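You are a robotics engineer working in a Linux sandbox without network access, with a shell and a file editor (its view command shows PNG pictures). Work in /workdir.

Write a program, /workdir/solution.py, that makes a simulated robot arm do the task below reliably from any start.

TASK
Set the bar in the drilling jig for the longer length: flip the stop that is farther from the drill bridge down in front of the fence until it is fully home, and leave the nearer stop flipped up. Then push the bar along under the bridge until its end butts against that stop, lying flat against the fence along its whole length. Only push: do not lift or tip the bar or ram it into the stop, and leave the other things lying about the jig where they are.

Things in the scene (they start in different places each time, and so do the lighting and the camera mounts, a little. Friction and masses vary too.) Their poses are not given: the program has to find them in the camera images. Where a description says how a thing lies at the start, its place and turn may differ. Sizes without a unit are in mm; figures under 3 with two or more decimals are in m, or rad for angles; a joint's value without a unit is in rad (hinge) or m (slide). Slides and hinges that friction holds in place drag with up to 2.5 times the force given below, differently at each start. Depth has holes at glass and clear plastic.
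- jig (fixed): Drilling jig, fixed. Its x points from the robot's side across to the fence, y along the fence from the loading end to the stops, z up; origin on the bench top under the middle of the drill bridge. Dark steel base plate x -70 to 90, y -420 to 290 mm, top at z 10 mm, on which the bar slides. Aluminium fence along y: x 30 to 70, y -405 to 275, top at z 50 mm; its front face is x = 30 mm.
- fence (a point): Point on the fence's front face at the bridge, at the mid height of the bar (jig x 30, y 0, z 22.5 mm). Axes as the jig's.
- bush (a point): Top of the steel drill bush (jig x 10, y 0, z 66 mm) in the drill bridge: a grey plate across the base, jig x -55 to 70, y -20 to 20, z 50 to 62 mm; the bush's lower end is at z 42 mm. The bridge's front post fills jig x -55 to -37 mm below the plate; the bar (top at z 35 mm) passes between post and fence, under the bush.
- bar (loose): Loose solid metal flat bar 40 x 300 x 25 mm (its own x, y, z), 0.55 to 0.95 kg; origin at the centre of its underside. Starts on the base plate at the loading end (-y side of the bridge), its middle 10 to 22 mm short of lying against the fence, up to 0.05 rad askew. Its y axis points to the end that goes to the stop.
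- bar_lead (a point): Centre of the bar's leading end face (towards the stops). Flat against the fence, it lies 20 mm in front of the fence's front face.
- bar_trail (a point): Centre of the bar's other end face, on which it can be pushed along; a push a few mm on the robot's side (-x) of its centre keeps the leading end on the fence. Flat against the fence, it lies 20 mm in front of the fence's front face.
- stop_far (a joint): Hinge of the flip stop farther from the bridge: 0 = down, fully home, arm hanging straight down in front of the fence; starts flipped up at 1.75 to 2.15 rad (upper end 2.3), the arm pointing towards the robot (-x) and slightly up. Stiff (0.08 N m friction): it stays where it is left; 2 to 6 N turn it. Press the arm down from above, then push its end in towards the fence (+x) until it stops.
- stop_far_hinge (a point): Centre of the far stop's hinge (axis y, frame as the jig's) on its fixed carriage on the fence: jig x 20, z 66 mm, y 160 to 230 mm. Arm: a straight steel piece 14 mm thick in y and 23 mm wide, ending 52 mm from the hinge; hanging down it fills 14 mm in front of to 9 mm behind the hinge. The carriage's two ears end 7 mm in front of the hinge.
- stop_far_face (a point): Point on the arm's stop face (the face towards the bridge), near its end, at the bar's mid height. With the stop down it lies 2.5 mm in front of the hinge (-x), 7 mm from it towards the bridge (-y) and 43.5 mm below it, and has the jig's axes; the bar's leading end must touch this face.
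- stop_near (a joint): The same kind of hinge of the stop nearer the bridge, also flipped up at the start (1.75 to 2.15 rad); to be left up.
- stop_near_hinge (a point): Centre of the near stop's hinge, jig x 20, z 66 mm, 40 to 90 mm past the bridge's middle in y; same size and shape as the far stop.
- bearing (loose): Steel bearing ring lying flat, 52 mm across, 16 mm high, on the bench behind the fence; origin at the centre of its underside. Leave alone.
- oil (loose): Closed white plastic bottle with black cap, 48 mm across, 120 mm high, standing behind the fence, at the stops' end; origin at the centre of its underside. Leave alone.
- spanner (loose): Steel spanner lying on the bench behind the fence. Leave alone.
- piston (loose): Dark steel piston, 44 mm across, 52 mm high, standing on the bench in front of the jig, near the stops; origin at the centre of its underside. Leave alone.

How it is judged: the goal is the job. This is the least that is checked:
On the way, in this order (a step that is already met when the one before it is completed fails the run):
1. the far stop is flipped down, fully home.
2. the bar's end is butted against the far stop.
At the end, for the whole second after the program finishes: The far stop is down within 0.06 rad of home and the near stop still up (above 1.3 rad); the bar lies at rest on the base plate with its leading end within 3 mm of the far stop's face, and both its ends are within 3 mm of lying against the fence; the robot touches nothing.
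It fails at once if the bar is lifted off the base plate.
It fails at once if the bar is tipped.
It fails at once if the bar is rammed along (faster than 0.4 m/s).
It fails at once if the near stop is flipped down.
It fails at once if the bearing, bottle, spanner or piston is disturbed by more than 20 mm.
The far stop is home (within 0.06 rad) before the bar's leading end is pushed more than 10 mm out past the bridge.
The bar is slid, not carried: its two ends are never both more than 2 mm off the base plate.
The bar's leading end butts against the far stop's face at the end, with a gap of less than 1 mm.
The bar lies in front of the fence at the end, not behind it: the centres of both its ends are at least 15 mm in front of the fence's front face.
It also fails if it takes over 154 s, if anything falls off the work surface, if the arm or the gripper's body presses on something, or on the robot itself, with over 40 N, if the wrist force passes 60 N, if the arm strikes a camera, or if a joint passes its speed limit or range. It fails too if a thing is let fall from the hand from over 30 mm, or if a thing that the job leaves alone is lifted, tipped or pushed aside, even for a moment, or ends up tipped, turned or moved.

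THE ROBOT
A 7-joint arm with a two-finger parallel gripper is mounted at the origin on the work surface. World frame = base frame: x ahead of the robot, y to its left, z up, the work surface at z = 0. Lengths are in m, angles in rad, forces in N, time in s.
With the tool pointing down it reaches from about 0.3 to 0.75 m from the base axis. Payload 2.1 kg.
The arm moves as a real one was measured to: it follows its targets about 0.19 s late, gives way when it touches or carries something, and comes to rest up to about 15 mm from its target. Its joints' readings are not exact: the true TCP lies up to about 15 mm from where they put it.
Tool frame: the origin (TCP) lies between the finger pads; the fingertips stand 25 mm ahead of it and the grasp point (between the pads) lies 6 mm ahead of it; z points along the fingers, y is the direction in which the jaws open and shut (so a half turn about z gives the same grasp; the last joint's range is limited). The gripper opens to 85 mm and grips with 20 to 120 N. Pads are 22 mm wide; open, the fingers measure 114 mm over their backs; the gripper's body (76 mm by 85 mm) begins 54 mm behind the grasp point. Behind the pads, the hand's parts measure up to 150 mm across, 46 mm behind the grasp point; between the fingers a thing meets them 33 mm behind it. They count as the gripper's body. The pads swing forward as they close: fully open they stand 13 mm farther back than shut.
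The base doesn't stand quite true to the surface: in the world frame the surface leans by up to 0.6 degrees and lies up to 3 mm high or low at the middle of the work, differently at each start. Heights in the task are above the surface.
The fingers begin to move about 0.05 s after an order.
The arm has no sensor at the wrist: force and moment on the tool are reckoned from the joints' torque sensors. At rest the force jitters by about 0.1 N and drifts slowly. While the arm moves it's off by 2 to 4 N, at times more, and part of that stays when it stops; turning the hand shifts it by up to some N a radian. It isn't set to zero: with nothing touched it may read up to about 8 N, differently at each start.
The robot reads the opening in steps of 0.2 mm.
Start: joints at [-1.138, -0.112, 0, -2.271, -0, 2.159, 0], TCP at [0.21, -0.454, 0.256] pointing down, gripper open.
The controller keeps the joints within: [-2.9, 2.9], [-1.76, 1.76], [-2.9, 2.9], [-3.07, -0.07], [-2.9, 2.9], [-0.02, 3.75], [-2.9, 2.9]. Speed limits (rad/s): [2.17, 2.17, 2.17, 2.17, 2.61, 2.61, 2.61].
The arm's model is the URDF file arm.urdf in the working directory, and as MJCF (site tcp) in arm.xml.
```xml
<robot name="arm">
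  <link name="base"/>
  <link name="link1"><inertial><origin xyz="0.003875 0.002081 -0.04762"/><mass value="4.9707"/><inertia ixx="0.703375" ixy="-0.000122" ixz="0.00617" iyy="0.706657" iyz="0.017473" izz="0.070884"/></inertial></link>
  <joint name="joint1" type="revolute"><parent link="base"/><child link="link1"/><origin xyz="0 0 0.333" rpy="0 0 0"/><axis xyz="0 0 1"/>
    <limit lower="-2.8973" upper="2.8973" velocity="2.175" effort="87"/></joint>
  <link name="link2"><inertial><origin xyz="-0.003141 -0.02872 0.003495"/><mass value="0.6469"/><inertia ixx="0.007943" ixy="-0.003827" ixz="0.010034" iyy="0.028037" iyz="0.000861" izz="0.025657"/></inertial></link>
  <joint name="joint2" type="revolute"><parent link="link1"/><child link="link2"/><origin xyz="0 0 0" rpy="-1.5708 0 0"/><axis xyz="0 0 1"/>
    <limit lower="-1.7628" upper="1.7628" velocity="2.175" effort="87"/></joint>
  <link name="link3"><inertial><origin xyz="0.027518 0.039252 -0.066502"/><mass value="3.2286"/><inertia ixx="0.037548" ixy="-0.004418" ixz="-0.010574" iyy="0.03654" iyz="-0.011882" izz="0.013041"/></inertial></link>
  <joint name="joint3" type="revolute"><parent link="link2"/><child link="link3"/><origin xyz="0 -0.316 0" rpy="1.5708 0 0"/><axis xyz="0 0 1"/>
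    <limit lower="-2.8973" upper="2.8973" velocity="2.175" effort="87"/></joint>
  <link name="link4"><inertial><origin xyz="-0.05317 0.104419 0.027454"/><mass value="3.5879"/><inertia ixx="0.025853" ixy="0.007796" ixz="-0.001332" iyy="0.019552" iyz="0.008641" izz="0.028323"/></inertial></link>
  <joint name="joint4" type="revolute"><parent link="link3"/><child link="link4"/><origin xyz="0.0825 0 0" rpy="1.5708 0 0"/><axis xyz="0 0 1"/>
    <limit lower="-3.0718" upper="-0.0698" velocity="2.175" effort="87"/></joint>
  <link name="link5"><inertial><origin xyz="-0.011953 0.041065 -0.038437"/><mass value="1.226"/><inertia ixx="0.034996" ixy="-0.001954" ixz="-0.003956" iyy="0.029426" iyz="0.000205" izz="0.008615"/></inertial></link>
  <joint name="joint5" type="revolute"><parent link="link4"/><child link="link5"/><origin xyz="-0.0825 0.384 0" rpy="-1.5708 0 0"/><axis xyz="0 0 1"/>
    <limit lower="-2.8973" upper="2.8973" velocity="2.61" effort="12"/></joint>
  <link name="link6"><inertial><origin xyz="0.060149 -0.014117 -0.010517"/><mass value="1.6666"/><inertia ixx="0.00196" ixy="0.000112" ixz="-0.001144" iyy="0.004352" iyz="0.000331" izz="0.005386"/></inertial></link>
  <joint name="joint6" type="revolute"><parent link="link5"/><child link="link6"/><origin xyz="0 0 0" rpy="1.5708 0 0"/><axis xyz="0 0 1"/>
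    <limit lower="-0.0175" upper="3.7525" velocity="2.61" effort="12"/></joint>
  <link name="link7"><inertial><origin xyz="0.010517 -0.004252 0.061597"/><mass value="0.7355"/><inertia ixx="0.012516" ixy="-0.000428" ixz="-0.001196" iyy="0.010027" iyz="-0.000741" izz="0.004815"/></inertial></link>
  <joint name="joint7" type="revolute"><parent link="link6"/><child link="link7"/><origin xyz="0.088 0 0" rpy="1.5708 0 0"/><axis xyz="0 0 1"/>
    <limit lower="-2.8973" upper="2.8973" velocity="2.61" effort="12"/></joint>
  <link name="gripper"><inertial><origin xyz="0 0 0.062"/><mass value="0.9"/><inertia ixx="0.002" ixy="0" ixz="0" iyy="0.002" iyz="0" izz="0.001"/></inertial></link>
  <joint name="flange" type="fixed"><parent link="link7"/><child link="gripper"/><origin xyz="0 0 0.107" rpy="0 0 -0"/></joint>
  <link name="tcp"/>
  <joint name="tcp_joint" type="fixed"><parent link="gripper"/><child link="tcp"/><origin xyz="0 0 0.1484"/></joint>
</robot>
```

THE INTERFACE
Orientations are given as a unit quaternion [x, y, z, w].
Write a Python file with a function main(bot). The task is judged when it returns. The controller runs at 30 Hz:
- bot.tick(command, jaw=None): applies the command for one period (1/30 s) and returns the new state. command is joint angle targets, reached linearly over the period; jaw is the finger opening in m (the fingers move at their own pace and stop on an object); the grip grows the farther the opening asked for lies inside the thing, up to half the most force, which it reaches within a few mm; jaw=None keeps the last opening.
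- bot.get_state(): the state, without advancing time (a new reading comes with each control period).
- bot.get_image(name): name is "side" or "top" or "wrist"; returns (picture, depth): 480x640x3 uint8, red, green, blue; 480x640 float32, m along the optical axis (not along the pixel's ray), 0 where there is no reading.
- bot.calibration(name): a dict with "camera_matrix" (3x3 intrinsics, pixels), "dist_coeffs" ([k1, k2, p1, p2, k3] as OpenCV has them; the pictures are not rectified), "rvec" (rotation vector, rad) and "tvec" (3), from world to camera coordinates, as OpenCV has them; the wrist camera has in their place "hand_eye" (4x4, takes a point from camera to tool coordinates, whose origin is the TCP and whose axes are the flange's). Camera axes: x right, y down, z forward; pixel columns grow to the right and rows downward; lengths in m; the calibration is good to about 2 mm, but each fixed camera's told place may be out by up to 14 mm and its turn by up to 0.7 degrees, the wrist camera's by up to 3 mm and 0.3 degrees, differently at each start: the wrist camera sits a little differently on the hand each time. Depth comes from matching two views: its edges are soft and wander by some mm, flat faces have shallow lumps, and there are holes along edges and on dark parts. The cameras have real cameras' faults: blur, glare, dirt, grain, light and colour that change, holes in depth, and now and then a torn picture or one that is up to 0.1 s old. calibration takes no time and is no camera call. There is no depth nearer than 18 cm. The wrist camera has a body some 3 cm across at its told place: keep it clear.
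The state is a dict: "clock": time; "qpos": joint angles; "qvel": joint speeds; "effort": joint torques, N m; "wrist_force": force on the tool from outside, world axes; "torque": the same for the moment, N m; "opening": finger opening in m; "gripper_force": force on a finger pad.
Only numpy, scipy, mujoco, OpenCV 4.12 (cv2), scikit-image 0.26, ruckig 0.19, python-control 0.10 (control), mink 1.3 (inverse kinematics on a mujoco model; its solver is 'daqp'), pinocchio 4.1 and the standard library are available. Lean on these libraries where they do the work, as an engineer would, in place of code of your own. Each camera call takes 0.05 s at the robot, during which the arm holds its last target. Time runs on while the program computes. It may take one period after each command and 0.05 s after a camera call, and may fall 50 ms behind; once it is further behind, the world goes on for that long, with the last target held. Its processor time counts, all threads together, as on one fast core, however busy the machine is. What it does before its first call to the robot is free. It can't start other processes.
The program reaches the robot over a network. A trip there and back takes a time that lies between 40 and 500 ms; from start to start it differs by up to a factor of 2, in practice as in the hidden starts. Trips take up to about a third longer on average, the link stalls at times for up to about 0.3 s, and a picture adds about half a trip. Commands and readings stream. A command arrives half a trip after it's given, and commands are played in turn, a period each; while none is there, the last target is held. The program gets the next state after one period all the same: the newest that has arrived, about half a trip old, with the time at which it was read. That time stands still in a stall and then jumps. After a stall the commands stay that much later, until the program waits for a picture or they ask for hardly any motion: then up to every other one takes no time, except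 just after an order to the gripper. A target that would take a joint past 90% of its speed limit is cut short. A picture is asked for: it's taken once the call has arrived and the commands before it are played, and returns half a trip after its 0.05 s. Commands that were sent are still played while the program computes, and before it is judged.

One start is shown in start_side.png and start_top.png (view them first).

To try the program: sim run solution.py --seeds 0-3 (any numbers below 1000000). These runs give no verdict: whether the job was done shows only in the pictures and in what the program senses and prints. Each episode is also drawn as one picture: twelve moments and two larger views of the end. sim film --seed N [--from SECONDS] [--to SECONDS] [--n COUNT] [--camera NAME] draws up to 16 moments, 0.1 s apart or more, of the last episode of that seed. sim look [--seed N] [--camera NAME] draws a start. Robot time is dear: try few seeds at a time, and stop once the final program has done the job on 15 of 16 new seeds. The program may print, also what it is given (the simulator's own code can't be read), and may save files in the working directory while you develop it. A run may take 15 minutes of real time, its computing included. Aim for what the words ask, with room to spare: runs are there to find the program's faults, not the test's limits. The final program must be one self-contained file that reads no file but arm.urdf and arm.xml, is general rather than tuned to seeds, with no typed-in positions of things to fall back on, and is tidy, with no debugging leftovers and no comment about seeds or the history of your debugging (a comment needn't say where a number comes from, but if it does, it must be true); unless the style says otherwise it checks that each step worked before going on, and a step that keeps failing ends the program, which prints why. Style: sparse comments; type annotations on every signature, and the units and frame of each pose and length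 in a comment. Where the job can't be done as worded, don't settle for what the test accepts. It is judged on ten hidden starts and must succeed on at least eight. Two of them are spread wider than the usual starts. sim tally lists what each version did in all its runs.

View /workdir/start_side.png

View /workdir/start_top.png

```bash
cd /workdir; ls -la; cat arm.xml; sim --help; nproc; which python python3
```

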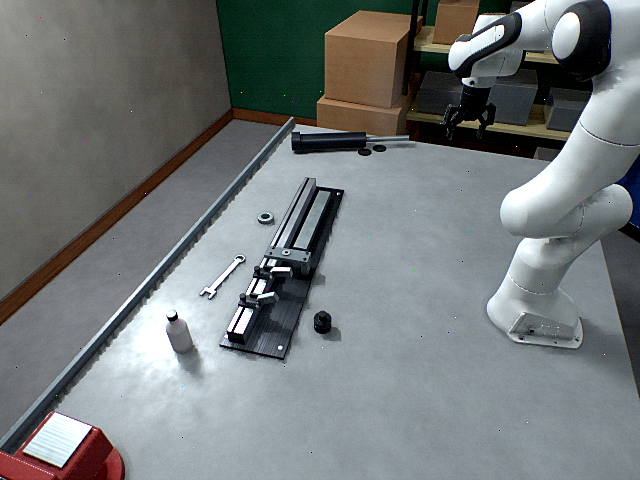

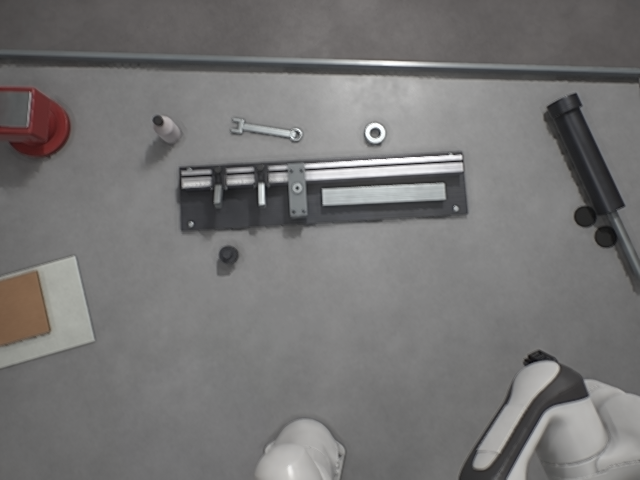

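```text
total 816
drwxr-xr-x  3 agent agent   4096 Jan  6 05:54 .
drwxr-xr-x 23 root  root    4096 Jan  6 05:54 ..
-rw-r--r--  1 agent agent   3563 Jan  1  1970 arm.urdf
-rw-r--r--  1 agent agent   2532 Jan  1  1970 arm.xml
drwxr-xr-x  2 agent agent   4096 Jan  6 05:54 pics
-rw-r--r--  1 agent agent 535404 Jan  1  1970 start_side.png
-rw-r--r--  1 agent agent 278497 Jan  1  1970 start_top.png
<mujoco model="arm">
  <compiler angle="radian" eulerseq="XYZ"/>
  <worldbody>
    <body name="link1" pos="0 0 0.333" euler="0 0 0">
      <joint name="joint1" axis="0 0 1" range="-2.8973 2.8973" armature="0.175"/>
      <inertial pos="0.003875 0.002081 -0.04762" mass="4.9707" fullinertia="0.703375 0.706657 0.070884 -0.000122 0.00617 0.017473"/>
      <body name="link2" pos="0 0 0" euler="-1.5708 0 0">
        <joint name="joint2" axis="0 0 1" range="-1.7628 1.7628" armature="0.14"/>
        <inertial pos="-0.003141 -0.02872 0.003495" mass="0.6469" fullinertia="0.007943 0.028037 0.025657 -0.003827 0.010034 0.000861"/>
        <body name="link3" pos="0 -0.316 0" euler="1.5708 0 0">
          <joint name="joint3" axis="0 0 1" range="-2.8973 2.8973" armature="0.111"/>
          <inertial pos="0.027518 0.039252 -0.066502" mass="3.2286" fullinertia="0.037548 0.03654 0.013041 -0.004418 -0.010574 -0.011882"/>
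          <body name="link4" pos="0.0825 0 0" euler="1.5708 0 0">
            <joint name="joint4" axis="0 0 1" range="-3.0718 -0.0698" armature="0.136"/>
            <inertial pos="-0.05317 0.104419 0.027454" mass="3.5879" fullinertia="0.025853 0.019552 0.028323 0.007796 -0.001332 0.008641"/>
            <body name="link5" pos="-0.0825 0.384 0" euler="-1.5708 0 0">
              <joint name="joint5" axis="0 0 1" range="-2.8973 2.8973" armature="0.0451"/>
              <inertial pos="-0.011953 0.041065 -0.038437" mass="1.226" fullinertia="0.034996 0.029426 0.008615 -0.001954 -0.003956 0.000205"/>
              <body name="link6" pos="0 0 0" euler="1.5708 0 0">
                <joint name="joint6" axis="0 0 1" range="-0.0175 3.7525" armature="0.0313"/>
                <inertial pos="0.060149 -0.014117 -0.010517" mass="1.6666" fullinertia="0.00196 0.004352 0.005386 0.000112 -0.001144 0.000331"/>
                <body name="link7" pos="0.088 0 0" euler="1.5708 0 0">
                  <joint name="joint7" axis="0 0 1" range="-2.8973 2.8973" armature="0.0281"/>
                  <inertial pos="0.010517 -0.004252 0.061597" mass="0.7355" fullinertia="0.012516 0.010027 0.004815 -0.000428 -0.001196 -0.000741"/>
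                  <body name="gripper" pos="0 0 0.107" euler="0 0 -0">
                    <inertial pos="0 0 0.062" mass="0.9" diaginertia="0.002 0.002 0.001"/>
                    <site name="tcp" pos="0 0 0.1484"/>
                  </body>
                </body>
              </body>
            </body>
          </body>
        </body>
      </body>
    </body>
  </worldbody>
</mujoco>usage: sim [-h] {run,look,film,tally} ...

positional arguments:
  {run,look,film,tally}

options:
  -h, --help            show this help message and exit
4
/bin/python
/bin/python3
```

```bash
cd /workdir; for c in run look film tally; do sim $c --help; done; ls pics; python -c "import matplotlib; print(matplotlib.__version__)"; python --version; for s in 1 2 3 4 5 6; do sim look --seed $s --camera top; done; sim look --seed 1 --camera wrist
```

```text
usage: sim run [-h] [--seeds SEEDS] [--film] program

positional arguments:
  program

options:
  -h, --help     show this help message and exit
  --seeds SEEDS
  --film
usage: sim look [-h] [--seed SEED] [--camera CAMERA]

options:
  -h, --help       show this help message and exit
  --seed SEED
  --camera CAMERA
usage: sim film [-h] [--seed SEED] [--from START] [--to STOP] [--n N]
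                [--camera CAMERA]

options:
  -h, --help       show this help message and exit
  --seed SEED
  --from START
  --to STOP
  --n N
  --camera CAMERA
usage: sim tally [-h] [program]

positional arguments:
  program

options:
  -h, --help  show this help message and exit
3.11.2
Python 3.13.15
picture: /workdir/pics/look_1.png
picture: /workdir/pics/look_2.png
picture: /workdir/pics/look_3.png
picture: /workdir/pics/look_4.png
picture: /workdir/pics/look_5.png
picture: /workdir/pics/look_6.png
picture: /workdir/pics/look_7.png
```

```bash
cd /workdir; python -c "
import cv2,numpy as np
im=[cv2.imread(f'pics/look_{i}.png') for i in range(1,8)]
print([i.shape for i in im])
im=[cv2.resize(i,(640,480)) for i in im]+[np.zeros((480,640,3),np.uint8)]*2
cv2.imwrite('m.png',np.vstack([np.hstack(im[i*3:i*3+3]) for i in range(3)]))"
```

View /workdir/m.png

```text
[(480, 640, 3), (480, 640, 3), (480, 640, 3), (480, 640, 3), (480, 640, 3), (480, 640, 3), (480, 640, 3)]
```

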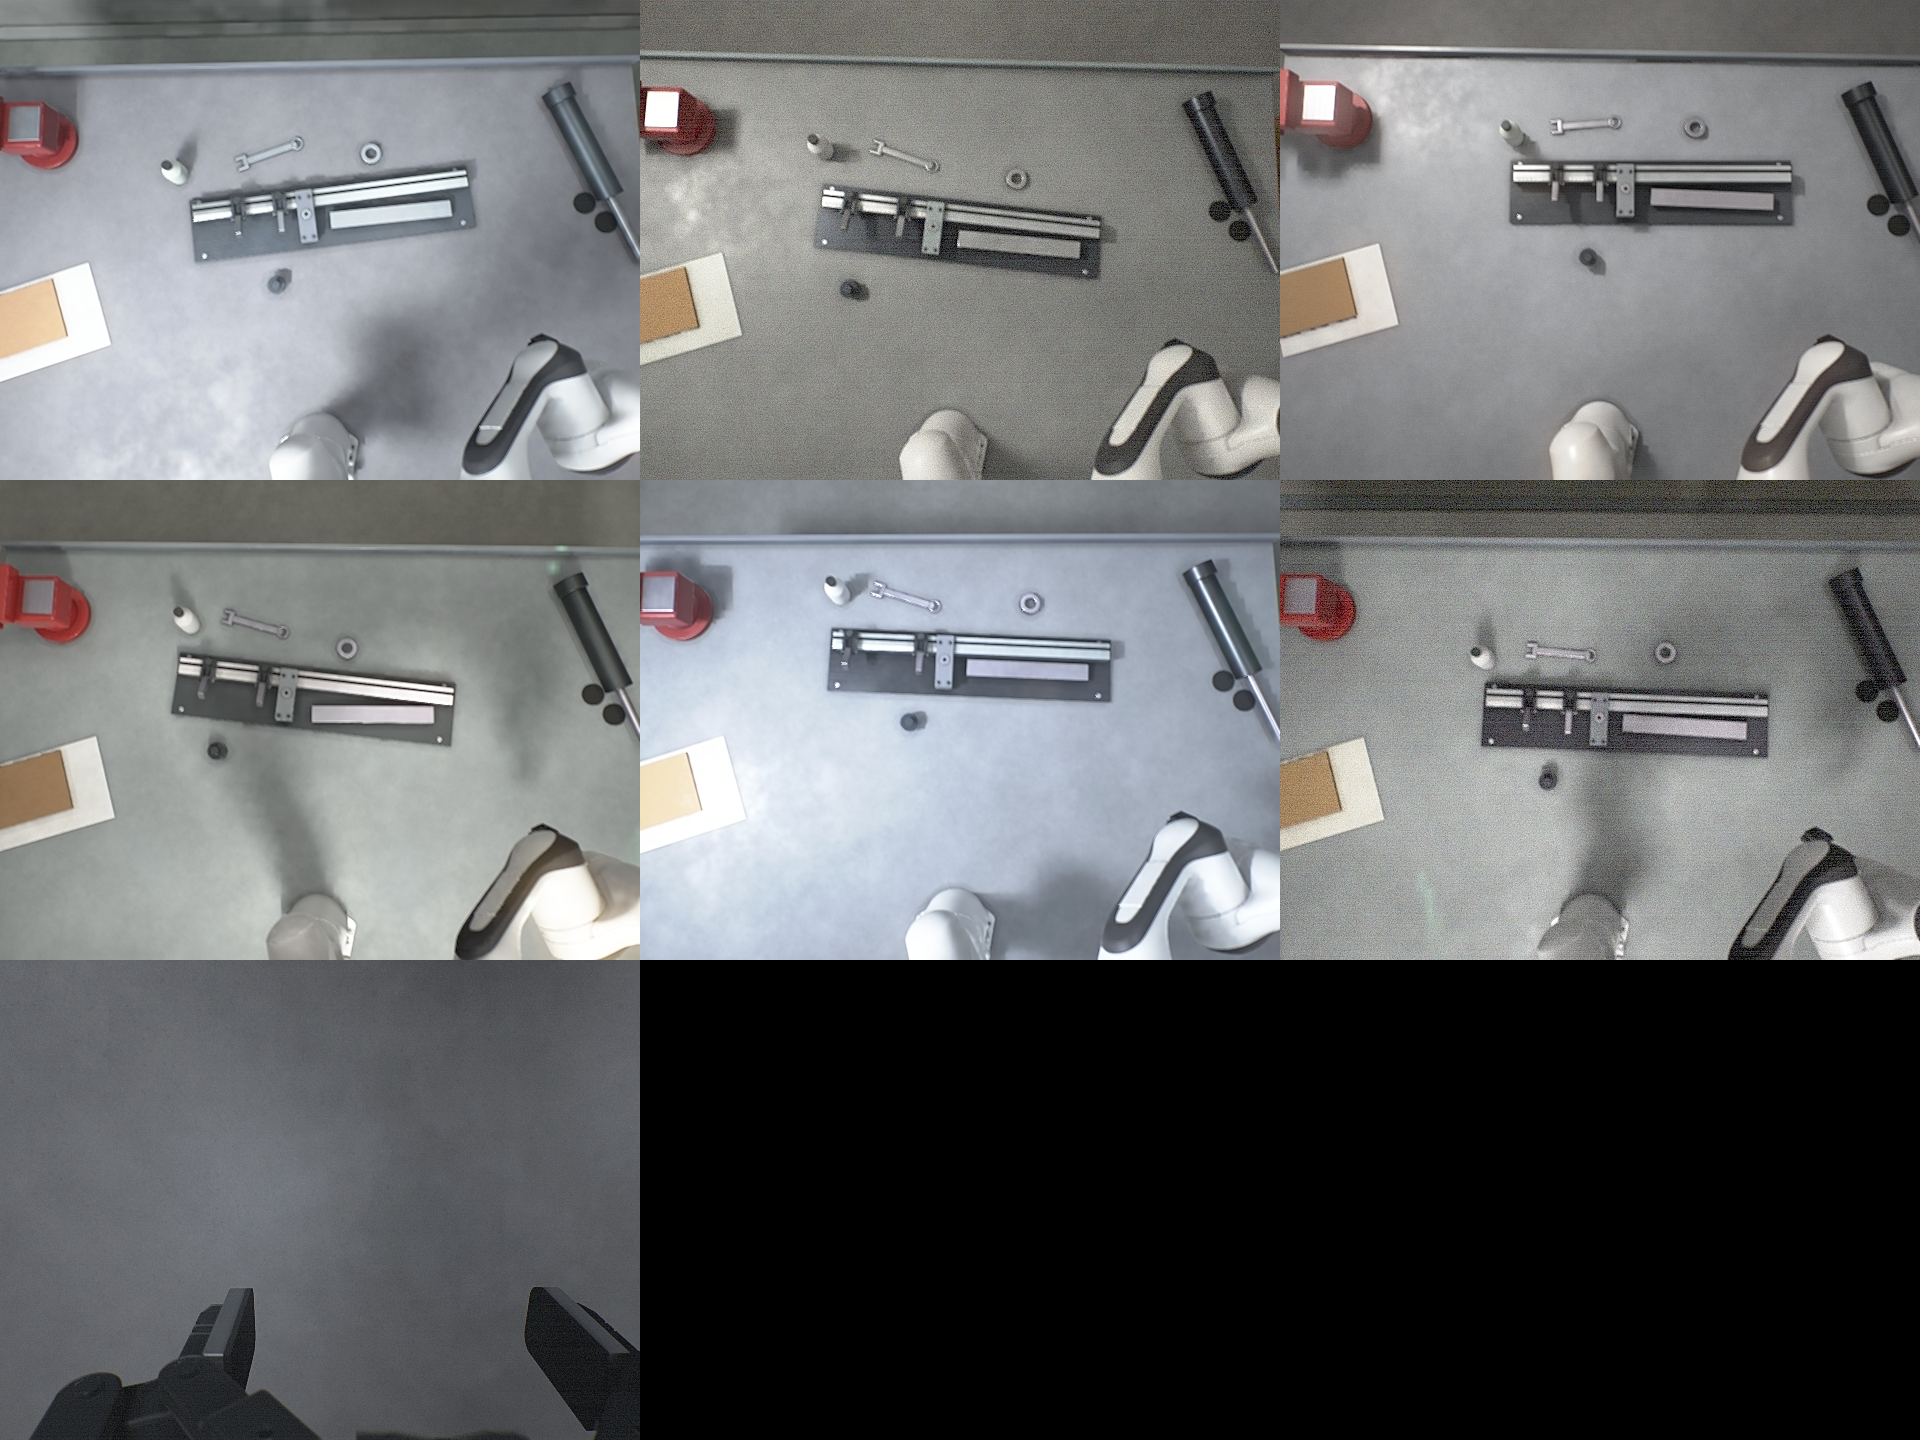

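```bash
cd /workdir; mkdir -p data; cat > grab.py <<'E'
import numpy as np, pickle, time, glob
def main(bot):
    d={}
    for n in ('top','side','wrist'):
        d[n]=(bot.calibration(n),[bot.get_image(n) for _ in range(3)])
        print(n,bot.calibration(n))
    s=bot.get_state(); print(s)
    for i in range(30): s=bot.tick(s['qpos'] if i==0 else q,jaw=0.0) if (q:=d.setdefault('q',s['qpos'])) is not None else 0
    d['closed']=bot.get_image('wrist'); print(s)
    pickle.dump(d,open(f'data/g{time.time_ns()}.pkl','wb'))
E
sim run grab.py --seeds 0-1; ls data
```

```text
seed 0: ran (9.97 s)
  peaks (forces smoothed over 0.04 s; joint_speed as a share of its limit): {'wrist_N': 0.07, 'joint_speed': 0.0}
  printed:
    top {'camera_matrix': array([[490.84,   0.  , 316.42],
           [  0.  , 490.84, 217.2 ],
           [  0.  ,   0.  ,   1.  ]]), 'dist_coeffs': array([0., 0., 0., 0., 0.]), 'rvec': array([ 2.15127234, -2.17996183,  0.11033964]), 'tvec': array([-0.00437433,  0.5468409 ,  1.17068867])}
    side {'camera_matrix': array([[426.07 ,   0.   , 319.585],
           [  0.   , 426.07 , 239.695],
           [  0.   ,   0.   ,   1.   ]]), 'dist_coeffs': array([0., 0., 0., 0., 0.]), 'rvec': array([ 0.49977929, -2.70390454,  1.22631466]), 'tvec': array([0.49761753, 0.19027438, 1.05142242])}
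    wrist {'camera_matrix': array([[461.42,   0.  , 320.74],
           [  0.  , 461.4 , 245.12],
           [  0.  ,   0.  ,   1.  ]]), 'dist_coeffs': array([ 0.00547, -0.0467 , -0.00018, -0.0003 ,  0.03208]), 'hand_eye': array([[-4.95059958e-05,  9.58638247e-01,  2.84627317e-01,
            -7.37941438e-02],
           [-9.99999894e-01, -1.77761703e-04,  4.24777136e-04,
             2.54601255e-02],
           [ 4.57803446e-04, -2.84627265e-01,  9.58638154e-01,
            -1.18407969e-01],
           [ 0.00000000e+00,  0.00000000e+00,  0.00000000e+00,
             1.00000000e+00]])}
    {'clock': 6.6667, 'qpos': array([-1.13799625e+00, -1.12286031e-01,  9.17310805e-05, -2.26985453e+00,
            5.37224685e-06,  2.15940438e+00,  5.87543753e-07]), 'qvel': array([-1.79754796e-03,  1.55346366e-03, -5.01518836e-04, -4.77828458e-04,
           -1.62749624e-03,  1.31856496e-03, -4.27132533e-05]), 'effort': array([ -1.59622859, -27.7059475 ,  -1.70930879,  24.43282467,
             0.25171426,   3.04181396,   0.0318332 ]), 'wrist_force': array([ 2.11772399,  2.1342917 , -3.7401936 ]), 'torque': array([ 0.33938592, -0.19180729,  0.08455273]), 'gripper_force': 0.0, 'opening': 0.08536}
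    {'clock': 7.6667, 'qpos': array([-1.13799922e+00, -1.12287836e-01,  8.75887663e-05, -2.26985387e+00,
           -4.90442442e-06,  2.15939649e+00, -1.48893901e-06]), 'qvel': array([-5.57622005e-04,  4.53277966e-04,  1.16045765e-05,  1.34221439e-03,
            8.32789076e-04, -3.60843050e-04, -1.83111170e-03]), 'effort': array([ -1.85556816, -28.06660539,  -1.96303741,  24.76858818,
             0.16754507,   3.11628126,   0.03833478]), 'wrist_force': array([ 2.70571799,  2.38546911, -4.21348689]), 'torque': array([ 0.35667558, -0.26998446,  0.09303154]), 'gripper_force': 0.0, 'opening': 0.016296}
seed 1: ran (10.02 s)
  peaks (forces smoothed over 0.04 s; joint_speed as a share of its limit): {'wrist_N': 0.09, 'joint_speed': 0.0}
  printed:
    top {'camera_matrix': array([[490.84,   0.  , 316.42],
           [  0.  , 490.84, 217.2 ],
           [  0.  ,   0.  ,   1.  ]]), 'dist_coeffs': array([0., 0., 0., 0., 0.]), 'rvec': array([ 2.14193075, -2.18635697,  0.10931997]), 'tvec': array([0.02186289, 0.5308746 , 1.18561248])}
    side {'camera_matrix': array([[426.07 ,   0.   , 319.585],
           [  0.   , 426.07 , 239.695],
           [  0.   ,   0.   ,   1.   ]]), 'dist_coeffs': array([0., 0., 0., 0., 0.]), 'rvec': array([ 0.43817289, -2.70849491,  1.22412484]), 'tvec': array([0.50506569, 0.16947532, 1.07591311])}
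    wrist {'camera_matrix': array([[461.42,   0.  , 320.74],
           [  0.  , 461.4 , 245.12],
           [  0.  ,   0.  ,   1.  ]]), 'dist_coeffs': array([ 0.00547, -0.0467 , -0.00018, -0.0003 ,  0.03208]), 'hand_eye': array([[-4.95059958e-05,  9.58638247e-01,  2.84627317e-01,
            -7.37940854e-02],
           [-9.99999894e-01, -1.77761703e-04,  4.24777136e-04,
             2.54575290e-02],
           [ 4.57803446e-04, -2.84627265e-01,  9.58638154e-01,
            -1.18413372e-01],
           [ 0.00000000e+00,  0.00000000e+00,  0.00000000e+00,
             1.00000000e+00]])}
    {'clock': 6.7, 'qpos': array([-1.13799469e+00, -1.12289815e-01,  3.07411942e-05, -2.26985747e+00,
            2.94472595e-06,  2.15939988e+00,  7.11777075e-06]), 'qvel': array([ 3.80382488e-05,  5.80894992e-04,  1.06297650e-03,  6.79800834e-04,
            7.49482860e-04, -1.27126423e-03, -1.11851398e-03]), 'effort': array([  1.15717161, -26.2194086 ,   1.0411542 ,  21.99845297,
             0.6322388 ,   2.20710885,  -0.13329435]), 'wrist_force': array([-0.72350942, -2.51702104, -0.66395334]), 'torque': array([-0.01776957,  0.0287024 , -0.08631846]), 'gripper_force': 0.0, 'opening': 0.08536}
    {'clock': 7.7, 'qpos': array([-1.13799850e+00, -1.12282637e-01,  3.72482562e-05, -2.26985026e+00,
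           -1.42242565e-05,  2.15939333e+00,  1.12466592e-05]), 'qvel': array([ 4.63408374e-04,  6.58889901e-05, -1.18076069e-03,  1.63631359e-05,
           -3.55211750e-04, -2.92167145e-04, -1.63686939e-04]), 'effort': array([  1.27803955, -26.30994494,   1.16783057,  22.15947401,
             0.63201529,   2.26540271,  -0.15177572]), 'wrist_force': array([-0.88438623, -2.5974206 , -0.48046689]), 'torque': array([-0.02290876,  0.04056673, -0.10179581]), 'gripper_force': 0.0, 'opening': 0.01746}
seed 0 drawn, picture: /workdir/pics/film_2_0.png
seed 1 drawn, picture: /workdir/pics/film_2_1.png
2 run
g1799215036869411636.pkl
g1799215039683121811.pkl
```

```bash
cd /workdir; cat > v1.py <<'E'
import pickle,glob,numpy as np,cv2,matplotlib; matplotlib.use('Agg'); import matplotlib.pyplot as plt
fs=sorted(glob.glob('data/g*.pkl'))
fig,ax=plt.subplots(3,2,figsize=(18,18))
for k,f in enumerate(fs):
    d=pickle.load(open(f,'rb'))
    for j,n in enumerate(('top','side')):
        c,ims=d[n]; D=ims[0][1]; K=c['camera_matrix']; R=cv2.Rodrigues(c['rvec'])[0]
        v,u=np.mgrid[:480,:640]; P=np.stack([(u-K[0,2])/K[0,0]*D,(v-K[1,2])/K[1,1]*D,D],-1)
        W=(P-c['tvec'])@R; z=np.where(D>0,W[...,2],np.nan); print(n,-R.T@c['tvec'])
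        sl=(slice(100,300),slice(140,500)) if n=='top' else (slice(160,380),slice(150,400))
        im=ax[j,k].imshow(z[sl],vmin=-.02,vmax=.1,cmap='turbo')
    ax[2,k].imshow(d['closed'][0])
plt.tight_layout(); plt.savefig('m.png',dpi=90)
E
python v1.py
```

View /workdir/m.png

```text
top [0.40238226 0.00579941 1.23532897]
side [0.25392758 0.81926043 0.84008058]
top [ 0.42065435 -0.01495093  1.22163515]
side [0.24768732 0.80036207 0.82908879]
```

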